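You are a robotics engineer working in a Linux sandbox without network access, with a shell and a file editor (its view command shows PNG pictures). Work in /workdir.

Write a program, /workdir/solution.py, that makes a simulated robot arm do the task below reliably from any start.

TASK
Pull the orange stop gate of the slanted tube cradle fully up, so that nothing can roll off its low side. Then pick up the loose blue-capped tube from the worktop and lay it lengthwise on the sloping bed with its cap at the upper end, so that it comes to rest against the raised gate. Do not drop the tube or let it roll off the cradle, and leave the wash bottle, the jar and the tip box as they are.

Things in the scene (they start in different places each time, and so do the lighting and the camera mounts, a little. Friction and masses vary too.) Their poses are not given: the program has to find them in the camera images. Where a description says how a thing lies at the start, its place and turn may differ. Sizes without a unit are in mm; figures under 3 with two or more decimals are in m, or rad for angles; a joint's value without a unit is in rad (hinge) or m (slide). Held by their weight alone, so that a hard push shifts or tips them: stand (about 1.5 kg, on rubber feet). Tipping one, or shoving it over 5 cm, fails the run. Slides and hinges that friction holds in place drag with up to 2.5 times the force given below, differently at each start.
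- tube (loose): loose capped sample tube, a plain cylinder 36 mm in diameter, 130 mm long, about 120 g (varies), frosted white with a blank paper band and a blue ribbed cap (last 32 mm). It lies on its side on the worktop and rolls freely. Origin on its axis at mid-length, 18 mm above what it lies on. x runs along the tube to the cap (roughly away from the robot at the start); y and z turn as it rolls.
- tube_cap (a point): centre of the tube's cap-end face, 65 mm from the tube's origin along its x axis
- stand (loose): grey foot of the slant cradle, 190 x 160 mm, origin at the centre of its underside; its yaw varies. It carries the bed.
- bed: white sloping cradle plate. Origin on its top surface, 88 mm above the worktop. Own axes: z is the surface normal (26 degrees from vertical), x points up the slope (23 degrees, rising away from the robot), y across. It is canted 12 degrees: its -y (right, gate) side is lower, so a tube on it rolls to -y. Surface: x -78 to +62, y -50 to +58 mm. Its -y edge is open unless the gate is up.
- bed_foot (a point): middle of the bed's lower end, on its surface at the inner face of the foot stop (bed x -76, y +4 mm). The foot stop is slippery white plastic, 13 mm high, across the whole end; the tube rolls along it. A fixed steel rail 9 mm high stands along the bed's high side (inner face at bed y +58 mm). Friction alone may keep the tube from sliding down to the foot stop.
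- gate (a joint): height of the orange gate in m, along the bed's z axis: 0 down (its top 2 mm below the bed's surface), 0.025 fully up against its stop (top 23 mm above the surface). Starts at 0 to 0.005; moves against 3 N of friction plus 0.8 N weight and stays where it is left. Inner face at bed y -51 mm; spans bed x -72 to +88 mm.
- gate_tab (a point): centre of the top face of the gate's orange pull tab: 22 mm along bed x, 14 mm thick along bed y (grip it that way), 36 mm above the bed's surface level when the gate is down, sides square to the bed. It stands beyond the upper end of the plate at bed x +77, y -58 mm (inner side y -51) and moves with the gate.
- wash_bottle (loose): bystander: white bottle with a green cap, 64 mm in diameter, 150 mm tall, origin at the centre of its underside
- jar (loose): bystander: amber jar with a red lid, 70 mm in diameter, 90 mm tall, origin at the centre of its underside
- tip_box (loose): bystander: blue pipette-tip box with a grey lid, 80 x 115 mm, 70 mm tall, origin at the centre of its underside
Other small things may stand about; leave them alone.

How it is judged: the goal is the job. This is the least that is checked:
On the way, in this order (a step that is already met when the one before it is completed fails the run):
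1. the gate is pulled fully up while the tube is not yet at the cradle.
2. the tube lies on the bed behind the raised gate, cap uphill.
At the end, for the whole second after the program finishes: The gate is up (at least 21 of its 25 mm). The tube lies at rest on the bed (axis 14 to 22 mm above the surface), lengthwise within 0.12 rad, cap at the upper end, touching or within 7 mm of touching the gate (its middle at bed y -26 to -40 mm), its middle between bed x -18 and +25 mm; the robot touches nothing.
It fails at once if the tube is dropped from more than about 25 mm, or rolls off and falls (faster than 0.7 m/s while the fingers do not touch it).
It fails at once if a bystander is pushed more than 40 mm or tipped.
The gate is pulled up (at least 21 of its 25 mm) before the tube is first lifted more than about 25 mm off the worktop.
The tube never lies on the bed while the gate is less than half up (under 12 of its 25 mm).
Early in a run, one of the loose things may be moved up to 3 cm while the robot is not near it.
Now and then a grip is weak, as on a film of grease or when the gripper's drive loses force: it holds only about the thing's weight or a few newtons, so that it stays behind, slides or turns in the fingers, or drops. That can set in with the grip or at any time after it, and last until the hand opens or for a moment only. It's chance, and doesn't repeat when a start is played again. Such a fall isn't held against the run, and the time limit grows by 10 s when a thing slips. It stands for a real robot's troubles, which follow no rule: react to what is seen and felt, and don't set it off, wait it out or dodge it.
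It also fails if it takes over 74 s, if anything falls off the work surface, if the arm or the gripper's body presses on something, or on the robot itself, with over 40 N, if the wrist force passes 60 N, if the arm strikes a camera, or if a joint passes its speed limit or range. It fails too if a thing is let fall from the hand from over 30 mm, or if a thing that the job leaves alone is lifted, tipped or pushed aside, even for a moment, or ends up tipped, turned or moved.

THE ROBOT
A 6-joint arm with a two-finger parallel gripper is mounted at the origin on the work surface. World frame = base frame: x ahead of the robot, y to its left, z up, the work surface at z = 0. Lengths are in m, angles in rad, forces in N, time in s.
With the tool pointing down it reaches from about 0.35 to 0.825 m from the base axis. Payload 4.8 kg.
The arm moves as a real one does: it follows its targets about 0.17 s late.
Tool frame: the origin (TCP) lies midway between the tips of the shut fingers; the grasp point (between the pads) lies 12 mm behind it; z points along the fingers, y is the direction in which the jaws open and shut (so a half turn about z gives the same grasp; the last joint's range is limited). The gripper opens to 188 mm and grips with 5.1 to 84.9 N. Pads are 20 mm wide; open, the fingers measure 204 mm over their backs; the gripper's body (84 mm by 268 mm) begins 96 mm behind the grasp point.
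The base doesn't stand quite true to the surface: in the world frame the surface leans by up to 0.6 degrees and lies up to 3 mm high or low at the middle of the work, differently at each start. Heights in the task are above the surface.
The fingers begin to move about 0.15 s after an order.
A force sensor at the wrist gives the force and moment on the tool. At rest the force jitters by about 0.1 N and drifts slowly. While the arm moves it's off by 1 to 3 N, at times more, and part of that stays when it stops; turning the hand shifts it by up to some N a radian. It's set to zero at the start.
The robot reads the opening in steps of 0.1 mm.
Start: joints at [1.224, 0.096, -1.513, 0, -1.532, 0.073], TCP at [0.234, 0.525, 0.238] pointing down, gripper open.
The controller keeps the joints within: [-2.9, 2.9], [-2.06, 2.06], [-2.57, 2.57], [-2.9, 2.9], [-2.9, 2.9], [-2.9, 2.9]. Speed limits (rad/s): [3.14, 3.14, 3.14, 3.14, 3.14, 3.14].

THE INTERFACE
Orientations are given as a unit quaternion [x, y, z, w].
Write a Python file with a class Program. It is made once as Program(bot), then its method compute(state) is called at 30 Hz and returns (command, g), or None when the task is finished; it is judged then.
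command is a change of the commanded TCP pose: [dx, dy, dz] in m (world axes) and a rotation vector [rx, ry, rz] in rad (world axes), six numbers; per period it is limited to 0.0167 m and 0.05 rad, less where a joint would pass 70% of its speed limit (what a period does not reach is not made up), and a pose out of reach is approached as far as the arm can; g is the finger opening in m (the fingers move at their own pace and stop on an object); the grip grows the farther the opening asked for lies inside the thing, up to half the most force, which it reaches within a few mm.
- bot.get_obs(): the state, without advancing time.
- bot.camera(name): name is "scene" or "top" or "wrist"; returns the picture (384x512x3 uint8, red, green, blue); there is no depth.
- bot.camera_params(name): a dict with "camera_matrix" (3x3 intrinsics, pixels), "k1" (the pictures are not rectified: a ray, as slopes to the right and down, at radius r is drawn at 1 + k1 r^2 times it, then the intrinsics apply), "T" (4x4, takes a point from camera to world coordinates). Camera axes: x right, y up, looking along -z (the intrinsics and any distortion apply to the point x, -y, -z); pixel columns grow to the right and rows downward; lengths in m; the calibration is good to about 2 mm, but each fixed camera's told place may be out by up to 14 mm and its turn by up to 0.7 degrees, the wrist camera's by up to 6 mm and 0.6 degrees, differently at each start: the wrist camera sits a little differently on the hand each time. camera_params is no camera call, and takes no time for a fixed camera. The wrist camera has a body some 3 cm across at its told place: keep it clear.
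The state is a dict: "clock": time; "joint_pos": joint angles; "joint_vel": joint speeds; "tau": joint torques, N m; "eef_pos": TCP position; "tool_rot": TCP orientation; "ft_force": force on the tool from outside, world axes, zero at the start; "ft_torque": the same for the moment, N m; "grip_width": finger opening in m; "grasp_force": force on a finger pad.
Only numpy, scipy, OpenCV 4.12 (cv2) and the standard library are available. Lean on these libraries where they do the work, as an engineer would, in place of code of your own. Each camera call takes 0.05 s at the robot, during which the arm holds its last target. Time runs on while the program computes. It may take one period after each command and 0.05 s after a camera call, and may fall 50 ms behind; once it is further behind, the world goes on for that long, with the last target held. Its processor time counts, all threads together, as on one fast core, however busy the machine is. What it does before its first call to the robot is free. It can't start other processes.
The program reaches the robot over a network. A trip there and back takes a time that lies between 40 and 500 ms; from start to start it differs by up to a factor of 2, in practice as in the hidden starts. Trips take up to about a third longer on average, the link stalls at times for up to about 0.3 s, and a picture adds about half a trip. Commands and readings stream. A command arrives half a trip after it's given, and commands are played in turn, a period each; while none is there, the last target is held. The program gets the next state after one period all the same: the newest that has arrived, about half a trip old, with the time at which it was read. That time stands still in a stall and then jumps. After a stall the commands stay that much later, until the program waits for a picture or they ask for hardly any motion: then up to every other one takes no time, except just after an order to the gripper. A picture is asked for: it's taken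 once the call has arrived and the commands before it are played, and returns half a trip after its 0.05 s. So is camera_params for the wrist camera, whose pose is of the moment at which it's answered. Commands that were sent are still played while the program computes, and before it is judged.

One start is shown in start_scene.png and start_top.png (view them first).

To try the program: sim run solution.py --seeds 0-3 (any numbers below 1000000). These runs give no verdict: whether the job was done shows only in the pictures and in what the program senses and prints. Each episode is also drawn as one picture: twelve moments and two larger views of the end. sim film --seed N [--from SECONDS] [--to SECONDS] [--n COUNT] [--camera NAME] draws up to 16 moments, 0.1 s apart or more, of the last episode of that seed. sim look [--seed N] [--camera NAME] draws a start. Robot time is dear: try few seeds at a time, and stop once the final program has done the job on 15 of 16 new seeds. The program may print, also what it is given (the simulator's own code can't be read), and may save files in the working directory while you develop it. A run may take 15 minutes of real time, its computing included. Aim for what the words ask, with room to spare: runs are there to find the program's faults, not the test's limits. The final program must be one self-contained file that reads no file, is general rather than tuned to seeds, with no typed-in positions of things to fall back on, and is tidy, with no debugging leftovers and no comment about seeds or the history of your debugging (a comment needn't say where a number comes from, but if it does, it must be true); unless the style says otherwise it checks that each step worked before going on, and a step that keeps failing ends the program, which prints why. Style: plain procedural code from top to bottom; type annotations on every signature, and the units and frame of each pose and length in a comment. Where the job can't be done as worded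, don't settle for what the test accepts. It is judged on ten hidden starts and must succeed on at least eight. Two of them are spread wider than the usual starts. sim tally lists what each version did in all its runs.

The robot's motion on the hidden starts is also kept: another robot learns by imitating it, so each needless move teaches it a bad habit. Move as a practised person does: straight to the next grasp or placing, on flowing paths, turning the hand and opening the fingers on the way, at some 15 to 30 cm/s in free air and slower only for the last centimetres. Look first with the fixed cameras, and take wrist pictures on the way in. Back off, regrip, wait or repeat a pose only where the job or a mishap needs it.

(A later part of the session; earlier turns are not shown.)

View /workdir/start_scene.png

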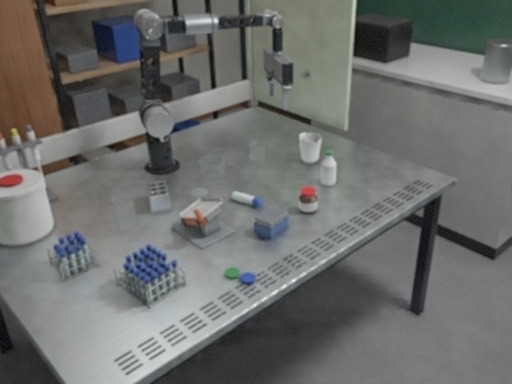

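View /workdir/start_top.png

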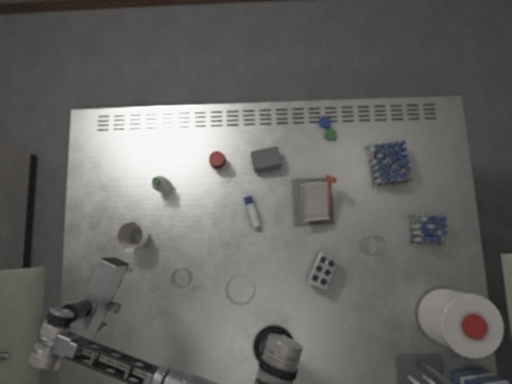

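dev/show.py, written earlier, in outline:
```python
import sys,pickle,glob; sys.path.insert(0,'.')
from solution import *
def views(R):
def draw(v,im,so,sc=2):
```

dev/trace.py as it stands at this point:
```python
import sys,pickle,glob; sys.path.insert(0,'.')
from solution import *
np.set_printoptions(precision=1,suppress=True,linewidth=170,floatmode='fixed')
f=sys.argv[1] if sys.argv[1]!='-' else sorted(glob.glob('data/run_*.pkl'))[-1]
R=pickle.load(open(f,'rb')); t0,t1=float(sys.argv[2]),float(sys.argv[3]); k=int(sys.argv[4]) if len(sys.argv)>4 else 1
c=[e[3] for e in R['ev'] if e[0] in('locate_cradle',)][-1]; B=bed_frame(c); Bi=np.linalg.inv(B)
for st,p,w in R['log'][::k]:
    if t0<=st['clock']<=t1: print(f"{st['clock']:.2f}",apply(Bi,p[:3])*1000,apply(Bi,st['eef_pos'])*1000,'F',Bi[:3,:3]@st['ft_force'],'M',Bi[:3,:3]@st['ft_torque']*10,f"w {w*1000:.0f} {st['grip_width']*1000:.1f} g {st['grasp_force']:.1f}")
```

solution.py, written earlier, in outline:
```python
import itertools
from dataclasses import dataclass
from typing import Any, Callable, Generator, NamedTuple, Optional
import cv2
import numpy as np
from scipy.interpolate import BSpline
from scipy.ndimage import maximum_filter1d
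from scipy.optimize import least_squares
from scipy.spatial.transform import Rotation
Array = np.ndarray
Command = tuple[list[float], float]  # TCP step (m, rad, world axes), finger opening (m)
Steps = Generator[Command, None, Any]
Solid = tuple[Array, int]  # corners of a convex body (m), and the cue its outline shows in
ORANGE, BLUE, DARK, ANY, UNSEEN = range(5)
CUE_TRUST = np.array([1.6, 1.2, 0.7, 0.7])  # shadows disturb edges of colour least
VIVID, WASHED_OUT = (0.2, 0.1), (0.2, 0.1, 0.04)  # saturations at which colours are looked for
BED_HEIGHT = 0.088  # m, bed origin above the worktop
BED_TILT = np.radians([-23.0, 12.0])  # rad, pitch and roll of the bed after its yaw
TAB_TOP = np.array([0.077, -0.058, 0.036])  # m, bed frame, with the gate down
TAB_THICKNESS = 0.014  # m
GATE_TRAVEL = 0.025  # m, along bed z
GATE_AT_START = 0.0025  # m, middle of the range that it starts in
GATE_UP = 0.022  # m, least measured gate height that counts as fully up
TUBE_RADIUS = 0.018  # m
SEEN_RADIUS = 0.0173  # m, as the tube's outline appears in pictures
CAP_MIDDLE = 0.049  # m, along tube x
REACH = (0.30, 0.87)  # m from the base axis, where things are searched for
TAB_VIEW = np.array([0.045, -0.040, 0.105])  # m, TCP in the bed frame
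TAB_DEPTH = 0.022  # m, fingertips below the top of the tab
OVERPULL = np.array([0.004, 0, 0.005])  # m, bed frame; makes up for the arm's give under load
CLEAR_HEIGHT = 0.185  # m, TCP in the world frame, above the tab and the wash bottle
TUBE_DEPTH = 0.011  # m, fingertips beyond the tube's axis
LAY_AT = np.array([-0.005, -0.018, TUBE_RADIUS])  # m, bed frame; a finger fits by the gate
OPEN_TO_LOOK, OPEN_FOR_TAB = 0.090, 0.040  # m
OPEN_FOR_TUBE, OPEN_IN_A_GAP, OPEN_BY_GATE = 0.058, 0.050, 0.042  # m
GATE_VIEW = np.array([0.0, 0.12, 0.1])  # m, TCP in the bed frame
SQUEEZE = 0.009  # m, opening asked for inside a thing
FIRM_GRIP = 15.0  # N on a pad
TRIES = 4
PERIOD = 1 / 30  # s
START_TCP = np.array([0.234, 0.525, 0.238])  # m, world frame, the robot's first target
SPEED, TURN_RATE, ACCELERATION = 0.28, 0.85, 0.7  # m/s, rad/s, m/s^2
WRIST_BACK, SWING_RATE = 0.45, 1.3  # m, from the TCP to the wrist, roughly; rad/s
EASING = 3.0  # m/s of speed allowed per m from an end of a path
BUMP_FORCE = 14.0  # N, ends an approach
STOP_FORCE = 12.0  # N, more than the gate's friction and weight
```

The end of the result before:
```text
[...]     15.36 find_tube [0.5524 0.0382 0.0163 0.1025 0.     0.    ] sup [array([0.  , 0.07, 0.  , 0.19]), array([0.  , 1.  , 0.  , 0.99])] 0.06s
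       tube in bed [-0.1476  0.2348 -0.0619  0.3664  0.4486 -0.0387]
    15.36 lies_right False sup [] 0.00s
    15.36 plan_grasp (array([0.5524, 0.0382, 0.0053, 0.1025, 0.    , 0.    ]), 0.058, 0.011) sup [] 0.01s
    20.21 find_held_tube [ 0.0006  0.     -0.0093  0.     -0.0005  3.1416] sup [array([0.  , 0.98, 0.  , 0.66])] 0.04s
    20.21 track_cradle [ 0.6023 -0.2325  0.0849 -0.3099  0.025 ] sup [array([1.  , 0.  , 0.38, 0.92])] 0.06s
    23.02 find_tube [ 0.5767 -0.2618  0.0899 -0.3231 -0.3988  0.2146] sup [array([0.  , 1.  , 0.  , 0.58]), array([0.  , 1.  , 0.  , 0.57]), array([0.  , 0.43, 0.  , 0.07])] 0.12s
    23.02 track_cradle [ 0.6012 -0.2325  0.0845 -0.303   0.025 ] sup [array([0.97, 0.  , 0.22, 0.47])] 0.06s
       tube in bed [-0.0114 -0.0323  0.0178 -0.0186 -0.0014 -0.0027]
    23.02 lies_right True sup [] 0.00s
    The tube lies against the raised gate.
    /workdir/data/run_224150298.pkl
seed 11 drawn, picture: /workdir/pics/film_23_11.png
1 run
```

```bash
cd /workdir && export OMP_NUM_THREADS=1; sim film --seed 10 --from 15.8 --to 21.3 --n 12 --camera wrist; python3 dev/show.py data/run_224075601.pkl; python3 -c "
import cv2; i=cv2.imread('/tmp/z.png'); cv2.imwrite('/tmp/a.png',i[:1360])"; ls -t data | head -4
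```

View /workdir/pics/film_22_10.png

View /tmp/a.png

```text
picture: /workdir/pics/part_13_10.png
run_224150298.pkl
run_224123540.pkl
run_224075601.pkl
run_223976734.pkl
```

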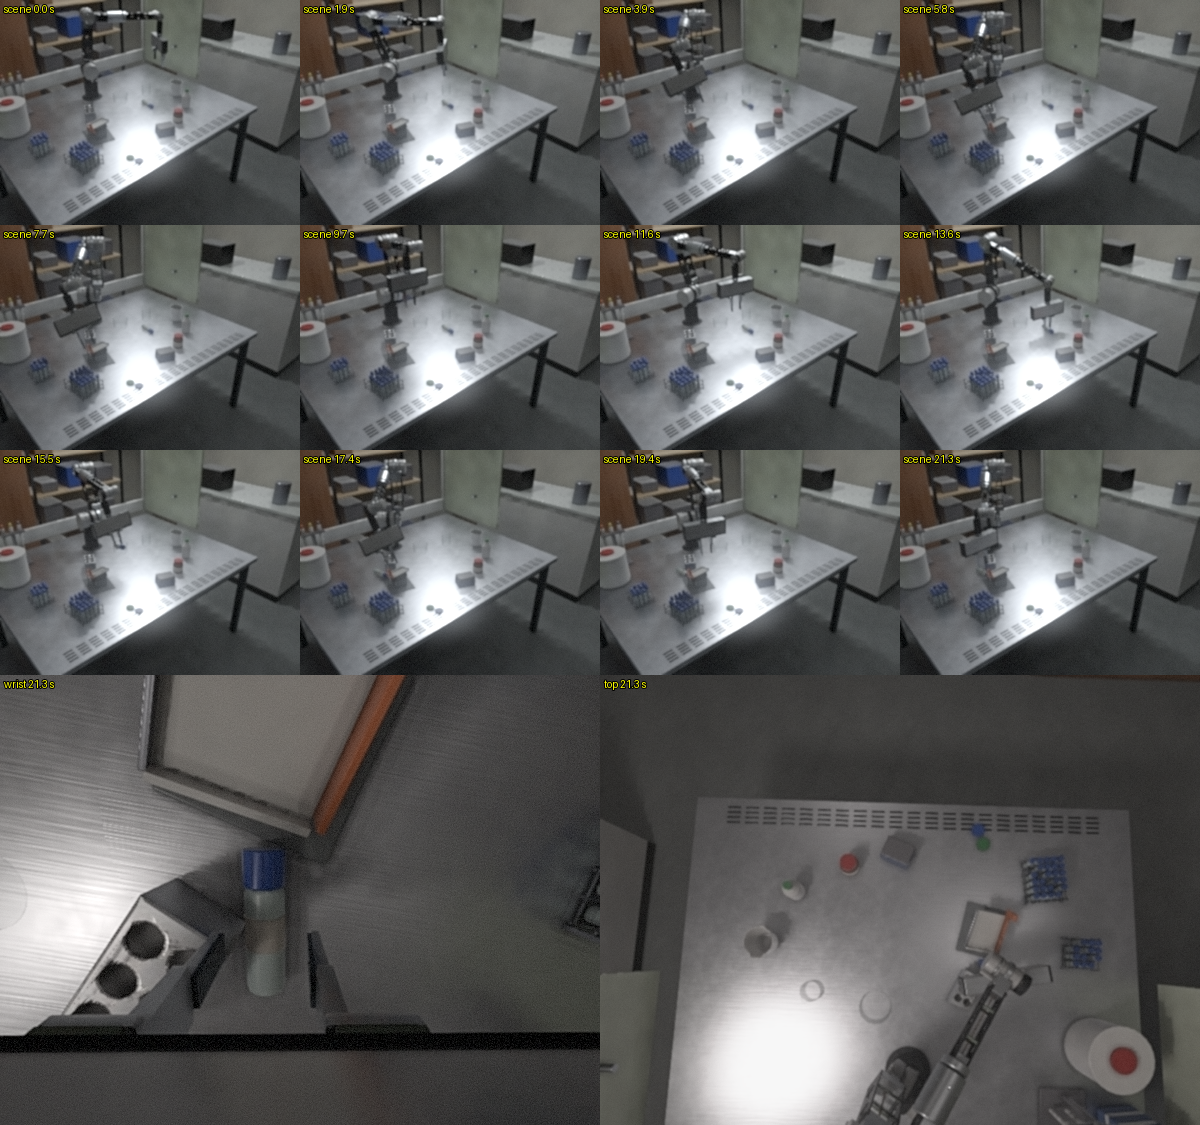

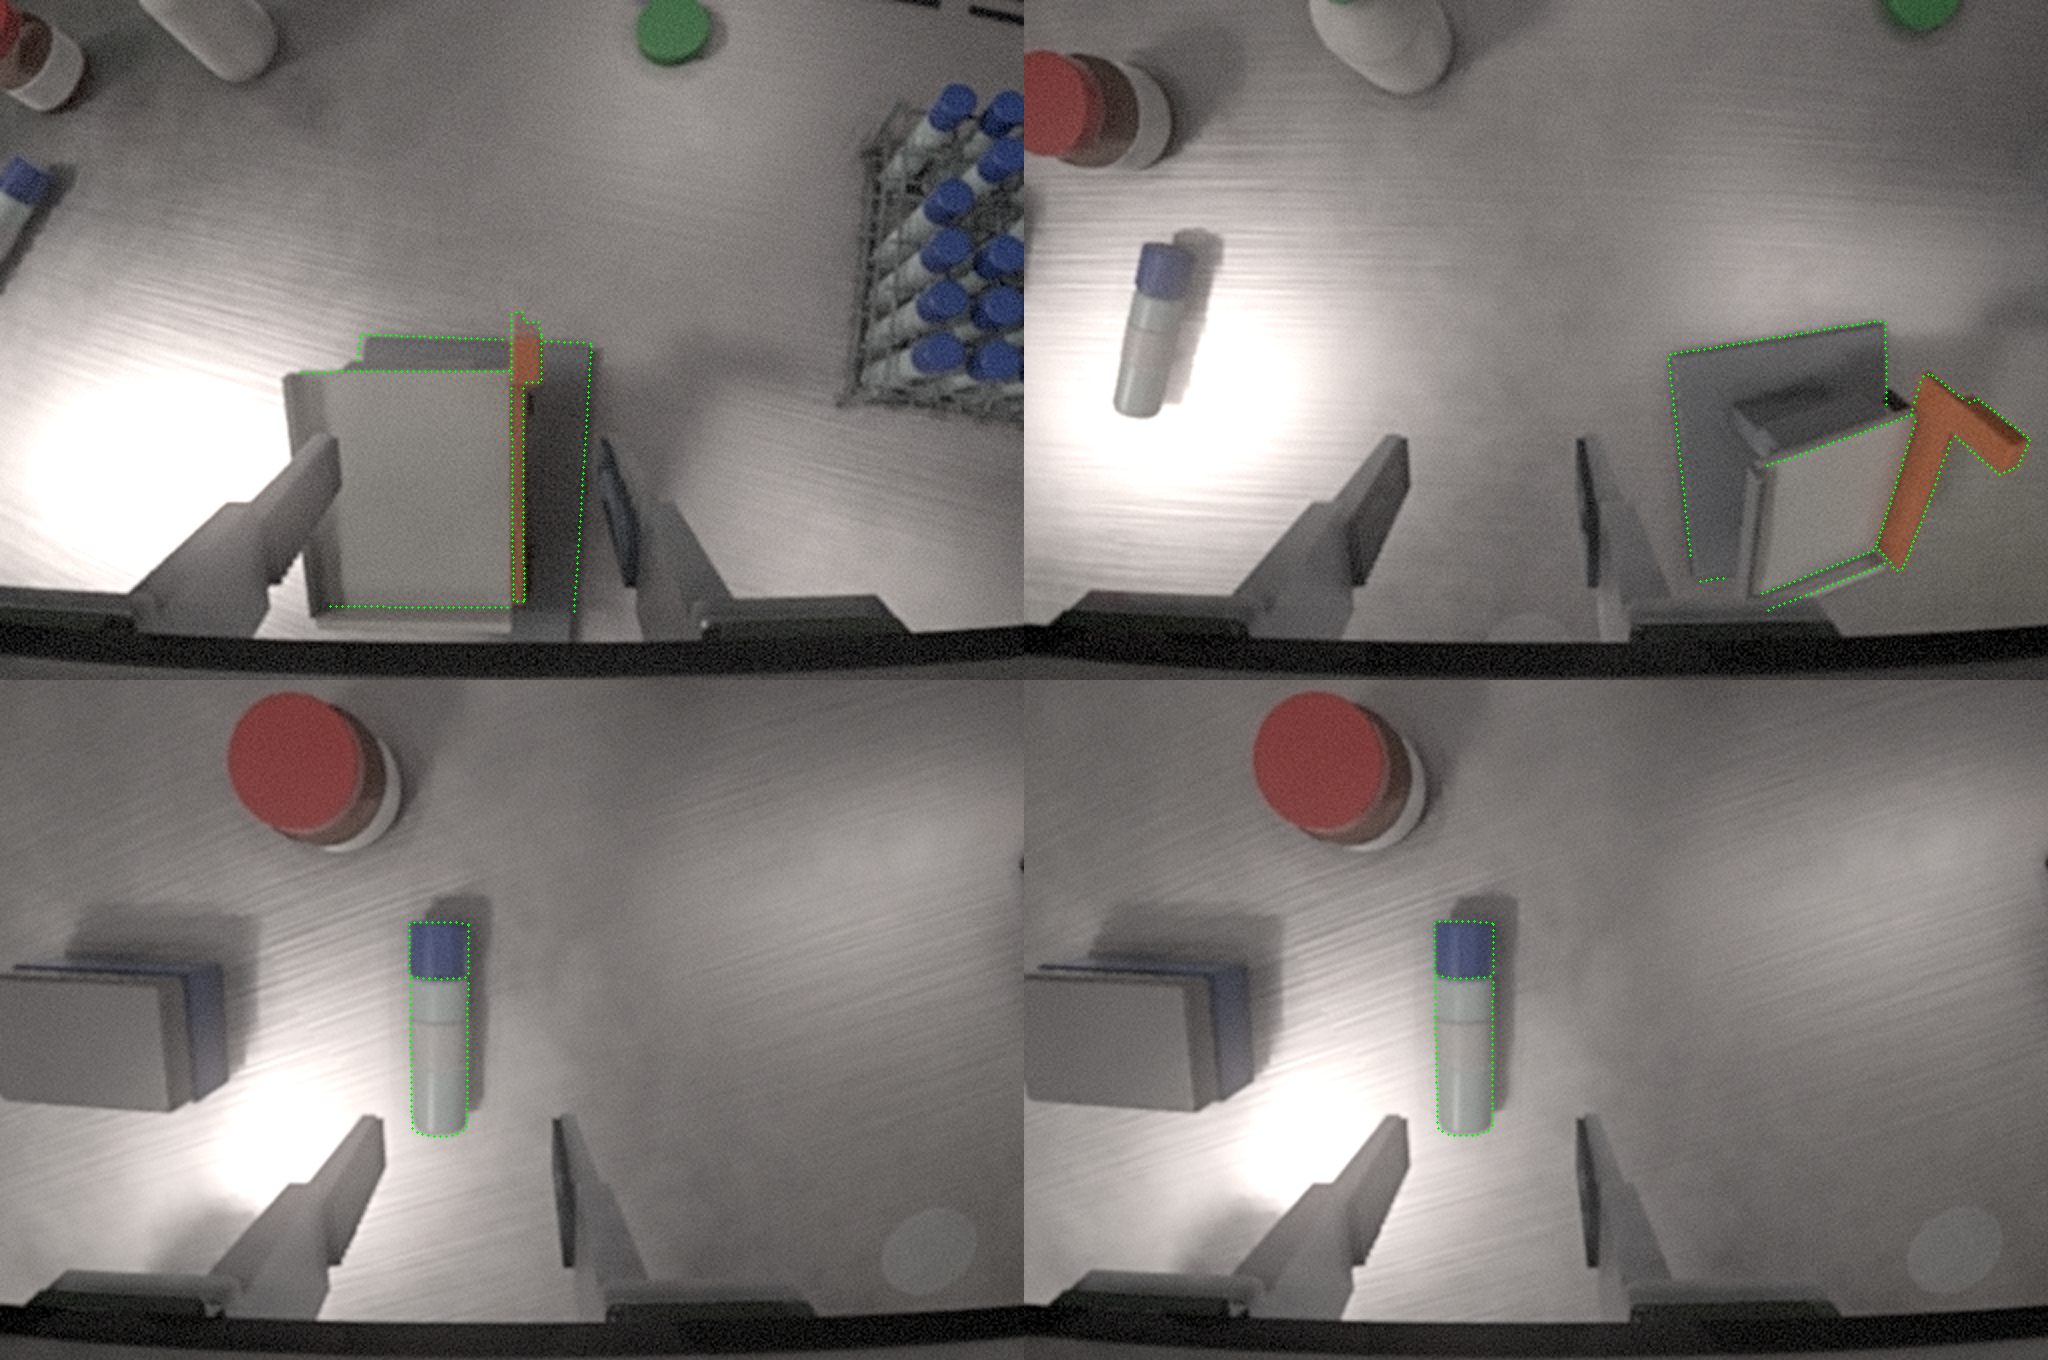

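```bash
cd /workdir && export OMP_NUM_THREADS=1; python3 - <<'E'
import sys; sys.path.insert(0,'dev')
from show import *
np.set_printoptions(precision=0,suppress=True,linewidth=220)
R=pickle.load(open('data/run_224075601.pkl','rb')); V=views(R); v=V[3]; im=R['pics'][3][1]
print(np.median(im.reshape(-1,3),axis=0))
print(im[135,45:100:2].T); print(v.rgb[135,45:100:2].T); print(v.cues[1][135,45:100:2])
print(v.cues[1][112:160:2,68])
E
python3 dev/trace.py data/run_224123540.pkl 19 22 2 | cut -c1-140
```

View /workdir/pics/part_13_10.png

```text
[100.  94.  92.]
[[201 200 198 198 202 192  90  84  92  86  94  92  85  81  81  83  83  79  80  89  91  99 102 109 121 147 174 189]
 [194 193 191 191 195 187  89  85  94  88  94  93  85  81  80  83  82  77  77  86  87  94  97 104 116 141 168 182]
 [191 190 188 188 194 190 101 105 115 107 112 111 102  96  95  96  94  86  84  90  88  94  95 103 114 139 165 179]]
[[200. 200. 199. 199. 200. 179. 102.  81.  89.  88.  93.  90.  85.  81.  80.  81.  82.  81.  82.  87.  96. 102. 105. 111. 126. 152. 176. 192.]
 [206. 206. 204. 204. 206. 186. 107.  87.  97.  95. 100.  96.  91.  87.  85.  86.  86.  84.  84.  89.  98. 103. 106. 113. 128. 155. 180. 196.]
 [205. 205. 203. 203. 207. 191. 121. 109. 120. 117. 120. 117. 110. 104. 102. 101.  99.  95.  93.  95. 100. 104. 106. 112. 128. 155. 179. 196.]]
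[ 4.  4.  4.  4.  6. 12. 19. 28. 31. 29. 27. 27. 25. 23. 22. 20. 17. 14. 11.  8.  4.  2.  1.  1.  2.  3.  4.  4.]
[ 3.  3.  3.  4.  6.  7. 13. 19. 25. 28. 28. 26. 26. 25. 24. 23. 22. 20. 15. 11.  8.  7.  6.  6.]
```

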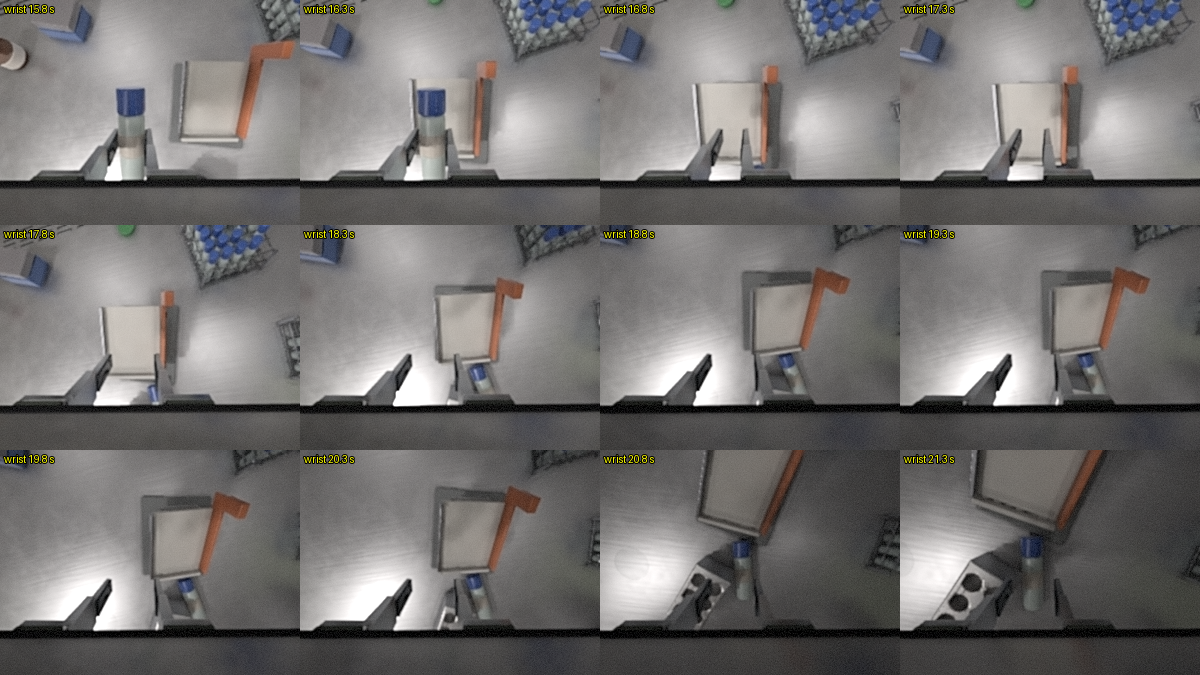

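```bash
cd /workdir && export OMP_NUM_THREADS=1; cat > dev/cue.py <<'E'
import sys; sys.path.insert(0,'dev')
from show import *
import solution as S
np.set_printoptions(precision=1,suppress=True,linewidth=220,floatmode='fixed')
F=S.fit; sup=[]
def ff(*a):
    r=F(*a); sup.append(r[1]); return r
S.fit=ff
def alt(v,g,k):
    c=v.cues.copy(); c[1]=g*c[1]-k*c[3]; return v._replace(cues=c)
for f in sorted(glob.glob('data/run_*.pkl'))[1:]:
    R=pickle.load(open(f,'rb'))
    if 'mount' not in R: continue
    V=views(R); g=[e for e in R['ev'] if e[0]=='measure_gate' and e[3] is not None]
    if not g: continue
    for idx in (g[0][1],len(V)-1):
      row=''; ref=None
      for gk in ((1,0),(1.5,0),(1,.2),(1.4,.15)):
        sup.clear(); t=look_for_tube(alt(V[idx],*gk),g[0][3]); s=(max(sup,key=sum)[[1,3]]*100).astype(int) if sup else None
        p=None if t is None else np.r_[t[:2,3]*1000,np.degrees(over_tube(t)[3])]
        ref=p if ref is None else ref
        row+=f' | {s} {None if p is None else p-ref}'.ljust(34)
      print(f[9:18],idx,row)
E
python3 dev/cue.py
```

```text
222847048 3  | [ 99 100] [0.0 0.0 0.0]         | [100 100] [ 0.0 -0.0 -0.0]      | [100 100] [-0.4  0.1 -0.0]      | [100 100] [-0.3  0.1  0.1]     
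222847048 5  | [99 98] [0.0 0.0 0.0]           | [100  98] [0.0 0.0 0.0]         | [100  98] [-0.6  0.2  0.1]      | [100  97] [-0.4  0.1  0.1]     
222847244 3  | [100  91] [0.0 0.0 0.0]         | [100  91] [-0.0 -0.0 -0.0]      | [100  89] [-0.3  0.0 -0.4]      | [100  90] [-0.3  0.0 -0.2]     
222847244 5  | [100  98] [0.0 0.0 0.0]         | [100  98] [ 0.0 -0.0  0.0]      | [97 94] [-0.1 -0.1 -0.1]        | [100  94] [-0.1 -0.1 -0.0]     
222847273 3  | [93 83] [0.0 0.0 0.0]           | [96 83] [-0.0  0.0  0.0]        | [100  83] [-0.0 -0.1 -0.2]      | [100  84] [-0.1  0.0 -0.1]     
222847273 5  | [100 100] [0.0 0.0 0.0]         | [100 100] [ 0.0  0.0 -0.0]      | [89 98] [-0.2  0.1  0.0]        | [89 98] [-0.2  0.1  0.0]       
222847974 3  | [99 97] [0.0 0.0 0.0]           | [100  95] [-0.0  0.0  0.0]      | [92 94] [ 0.1 -0.0 -0.1]        | [100  94] [ 0.1  0.0 -0.0]     
222847974 5  | [100  86] [0.0 0.0 0.0]         | [100  86] [-0.0 -0.0  0.0]      | [100  86] [-0.3 -0.1 -0.0]      | [100  86] [-0.3 -0.1 -0.0]     
223176884 3  | [ 94 100] [0.0 0.0 0.0]         | [ 99 100] [-0.1  0.0  0.0]      | [ 79 100] [-0.9 -0.5 -0.2]      | [ 91 100] [-0.8 -0.2  0.1]     
223176884 5  | [98 87] [0.0 0.0 0.0]           | [100  87] [0.0 0.0 0.0]         | [100  87] [-0.6 -0.2 -0.0]      | [100  87] [-0.4 -0.1 -0.0]     
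223176961 3  | [54 95] [0.0 0.0 0.0]           | [54 95] [-0.0  0.0  0.0]        | [100  95] [ 0.2 -0.2  0.1]      | [100  95] [ 0.1 -0.1  0.0]     
223176961 9  | [100  94] [0.0 0.0 0.0]         | [100  94] [0.0 0.0 0.0]         | [100  96] [-0.2 -0.1 -0.2]      | [100  96] [-0.2 -0.1 -0.1]     
223178042 3  | [100  99] [0.0 0.0 0.0]         | [100  99] [0.0 0.0 0.0]         | [100  99] [-0.3  0.1 -0.1]      | [100  99] [-0.2  0.1 -0.0]     
223178042 5  | [99 96] [0.0 0.0 0.0]           | [100  96] [-0.0 -0.0  0.0]      | [100  96] [-0.7 -0.0  0.0]      | [100  96] [-0.6 -0.0  0.1]     
223178524 3  | [100  97] [0.0 0.0 0.0]         | [100  97] [-0.0  0.0  0.0]      | [100  97] [-0.2 -0.0 -0.1]      | [100  97] [-0.2  0.0 -0.1]     
223178524 5  | [100  94] [0.0 0.0 0.0]         | [100  94] [-0.0  0.0 -0.0]      | [100  93] [-0.2 -0.1 -0.2]      | [100  93] [-0.1 -0.1 -0.1]     
223200825 3  | [100  98] [0.0 0.0 0.0]         | [100  97] [ 0.0 -0.0 -0.1]      | [99 98] [-0.6  0.2  0.2]        | [100  98] [-0.4  0.2  0.1]     
223200825 5  | [100 100] [0.0 0.0 0.0]         | [100 100] [0.0 0.0 0.0]         | [100 100] [-0.4  0.2 -0.0]      | [100 100] [-0.3  0.2 -0.0]     
223201091 3  | [87 91] [0.0 0.0 0.0]           | [97 90] [-0.3  0.5  0.1]        | [98 91] [-0.2  0.3 -0.0]        | [100  90] [-0.3  0.6  0.0]     
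223201091 5  | [99 90] [0.0 0.0 0.0]           | [100  92] [-0.0  0.0 -0.0]      | [100  97] [-0.8  0.1 -0.1]      | [100  93] [-0.4 -0.0 -0.0]     
223854382 3  | [ 91 100] [0.0 0.0 0.0]         | [ 91 100] [-0.0 -0.0  0.0]      | [100 100] [ 0.2 -0.3 -0.1]      | [100 100] [ 0.2 -0.3 -0.1]     
223854382 5  | [100  94] [0.0 0.0 0.0]         | [100  94] [-0.0 -0.0  0.0]      | [100  94] [-0.1 -0.0 -0.0]      | [100  94] [-0.1 -0.0  0.0]     
223854979 3  | [ 96 100] [0.0 0.0 0.0]         | [100 100] [-0.0 -0.0 -0.0]      | [ 95 100] [0.2 0.1 0.4]         | [100 100] [0.0 0.2 0.3]        
223854979 5  | [100  52] [0.0 0.0 0.0]         | [100  52] [ 0.0  0.0 -0.0]      | [100  52] [-0.4  0.4 -0.5]      | [100  51] [-0.3  0.1 -0.0]     
223855089 3  | [93 97] [0.0 0.0 0.0]           | [100  97] [-0.0  0.1  0.0]      | [96 97] [ 0.1 -0.2  0.0]        | [100  97] [0.0 0.0 0.1]        
223855089 5  | [98 84] [0.0 0.0 0.0]           | [100  84] [ 0.0 -0.0  0.0]      | [99 81] [-0.7 -0.1 -0.1]        | [100  80] [-0.4 -0.1 -0.0]     
223855583 3  | [99 93] [0.0 0.0 0.0]           | [100  93] [ 0.0 -0.0  0.0]      | [100  93] [-0.2  0.0 -0.0]      | [100  93] [-0.1  0.0 -0.1]     
223855583 5  | [100  98] [0.0 0.0 0.0]         | [100  98] [ 0.0  0.0 -0.0]      | [100  96] [-0.4  0.0 -0.2]      | [100  96] [-0.3  0.0 -0.1]     
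223940219 3  | [100  83] [0.0 0.0 0.0]         | [100  83] [-0.0  0.0 -0.0]      | [100  84] [-0.1 -0.1  0.0]      | [100  85] [-0.1 -0.1  0.1]     
223940219 8  | [100  81] [0.0 0.0 0.0]         | [100  81] [ 0.0  0.0 -0.0]      | [100  81] [-0.5  0.2 -0.0]      | [100  81] [-0.3  0.1 -0.1]     
223976734 3  | [91 93] [0.0 0.0 0.0]           | [97 93] [-0.4  0.3  0.0]        | [98 93] [0.1 0.0 0.1]           | [100  93] [-0.1  0.1  0.1]     
223976734 7  | [99 70] [0.0 0.0 0.0]           | [100  70] [ 0.0  0.0 -0.0]      | [100  74] [-0.3 -0.2  0.1]      | [100  72] [-0.2 -0.1  0.1]     
224075601 3  | [27 95] None                    | [50 93] [0.0 0.0 0.0]           | [71 90] [0.7 0.3 1.2]           | [78 92] [0.7 0.4 1.2]          
224075601 10  | [100  96] [0.0 0.0 0.0]         | [100  96] [0.0 0.0 0.0]         | [100  96] [ 0.1 -0.0  0.1]      | [100  96] [ 0.1 -0.0  0.1]     
224123540 3  | [99 80] [0.0 0.0 0.0]           | [100  80] [-0.0  0.0  0.0]      | [99 80] [-0.5  0.5  0.4]        | [100  80] [-0.3  0.3  0.2]     
224123540 3  | [99 80] [0.0 0.0 0.0]           | [100  80] [-0.0  0.0  0.0]      | [99 80] [-0.5  0.5  0.4]        | [100  80] [-0.3  0.3  0.2]     
224150298 3  | [100  85] [0.0 0.0 0.0]         | [100  85] [ 0.0 -0.0 -0.0]      | [100  86] [0.1 0.1 0.2]         | [100  86] [0.0 0.1 0.2]        
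224150298 7  | [100  62] [0.0 0.0 0.0]         | [100  62] [-0.0 -0.0 -0.0]      | [100  66] [-0.6 -1.2  1.1]      | [100  68] [-0.5 -0.9  0.8]
```

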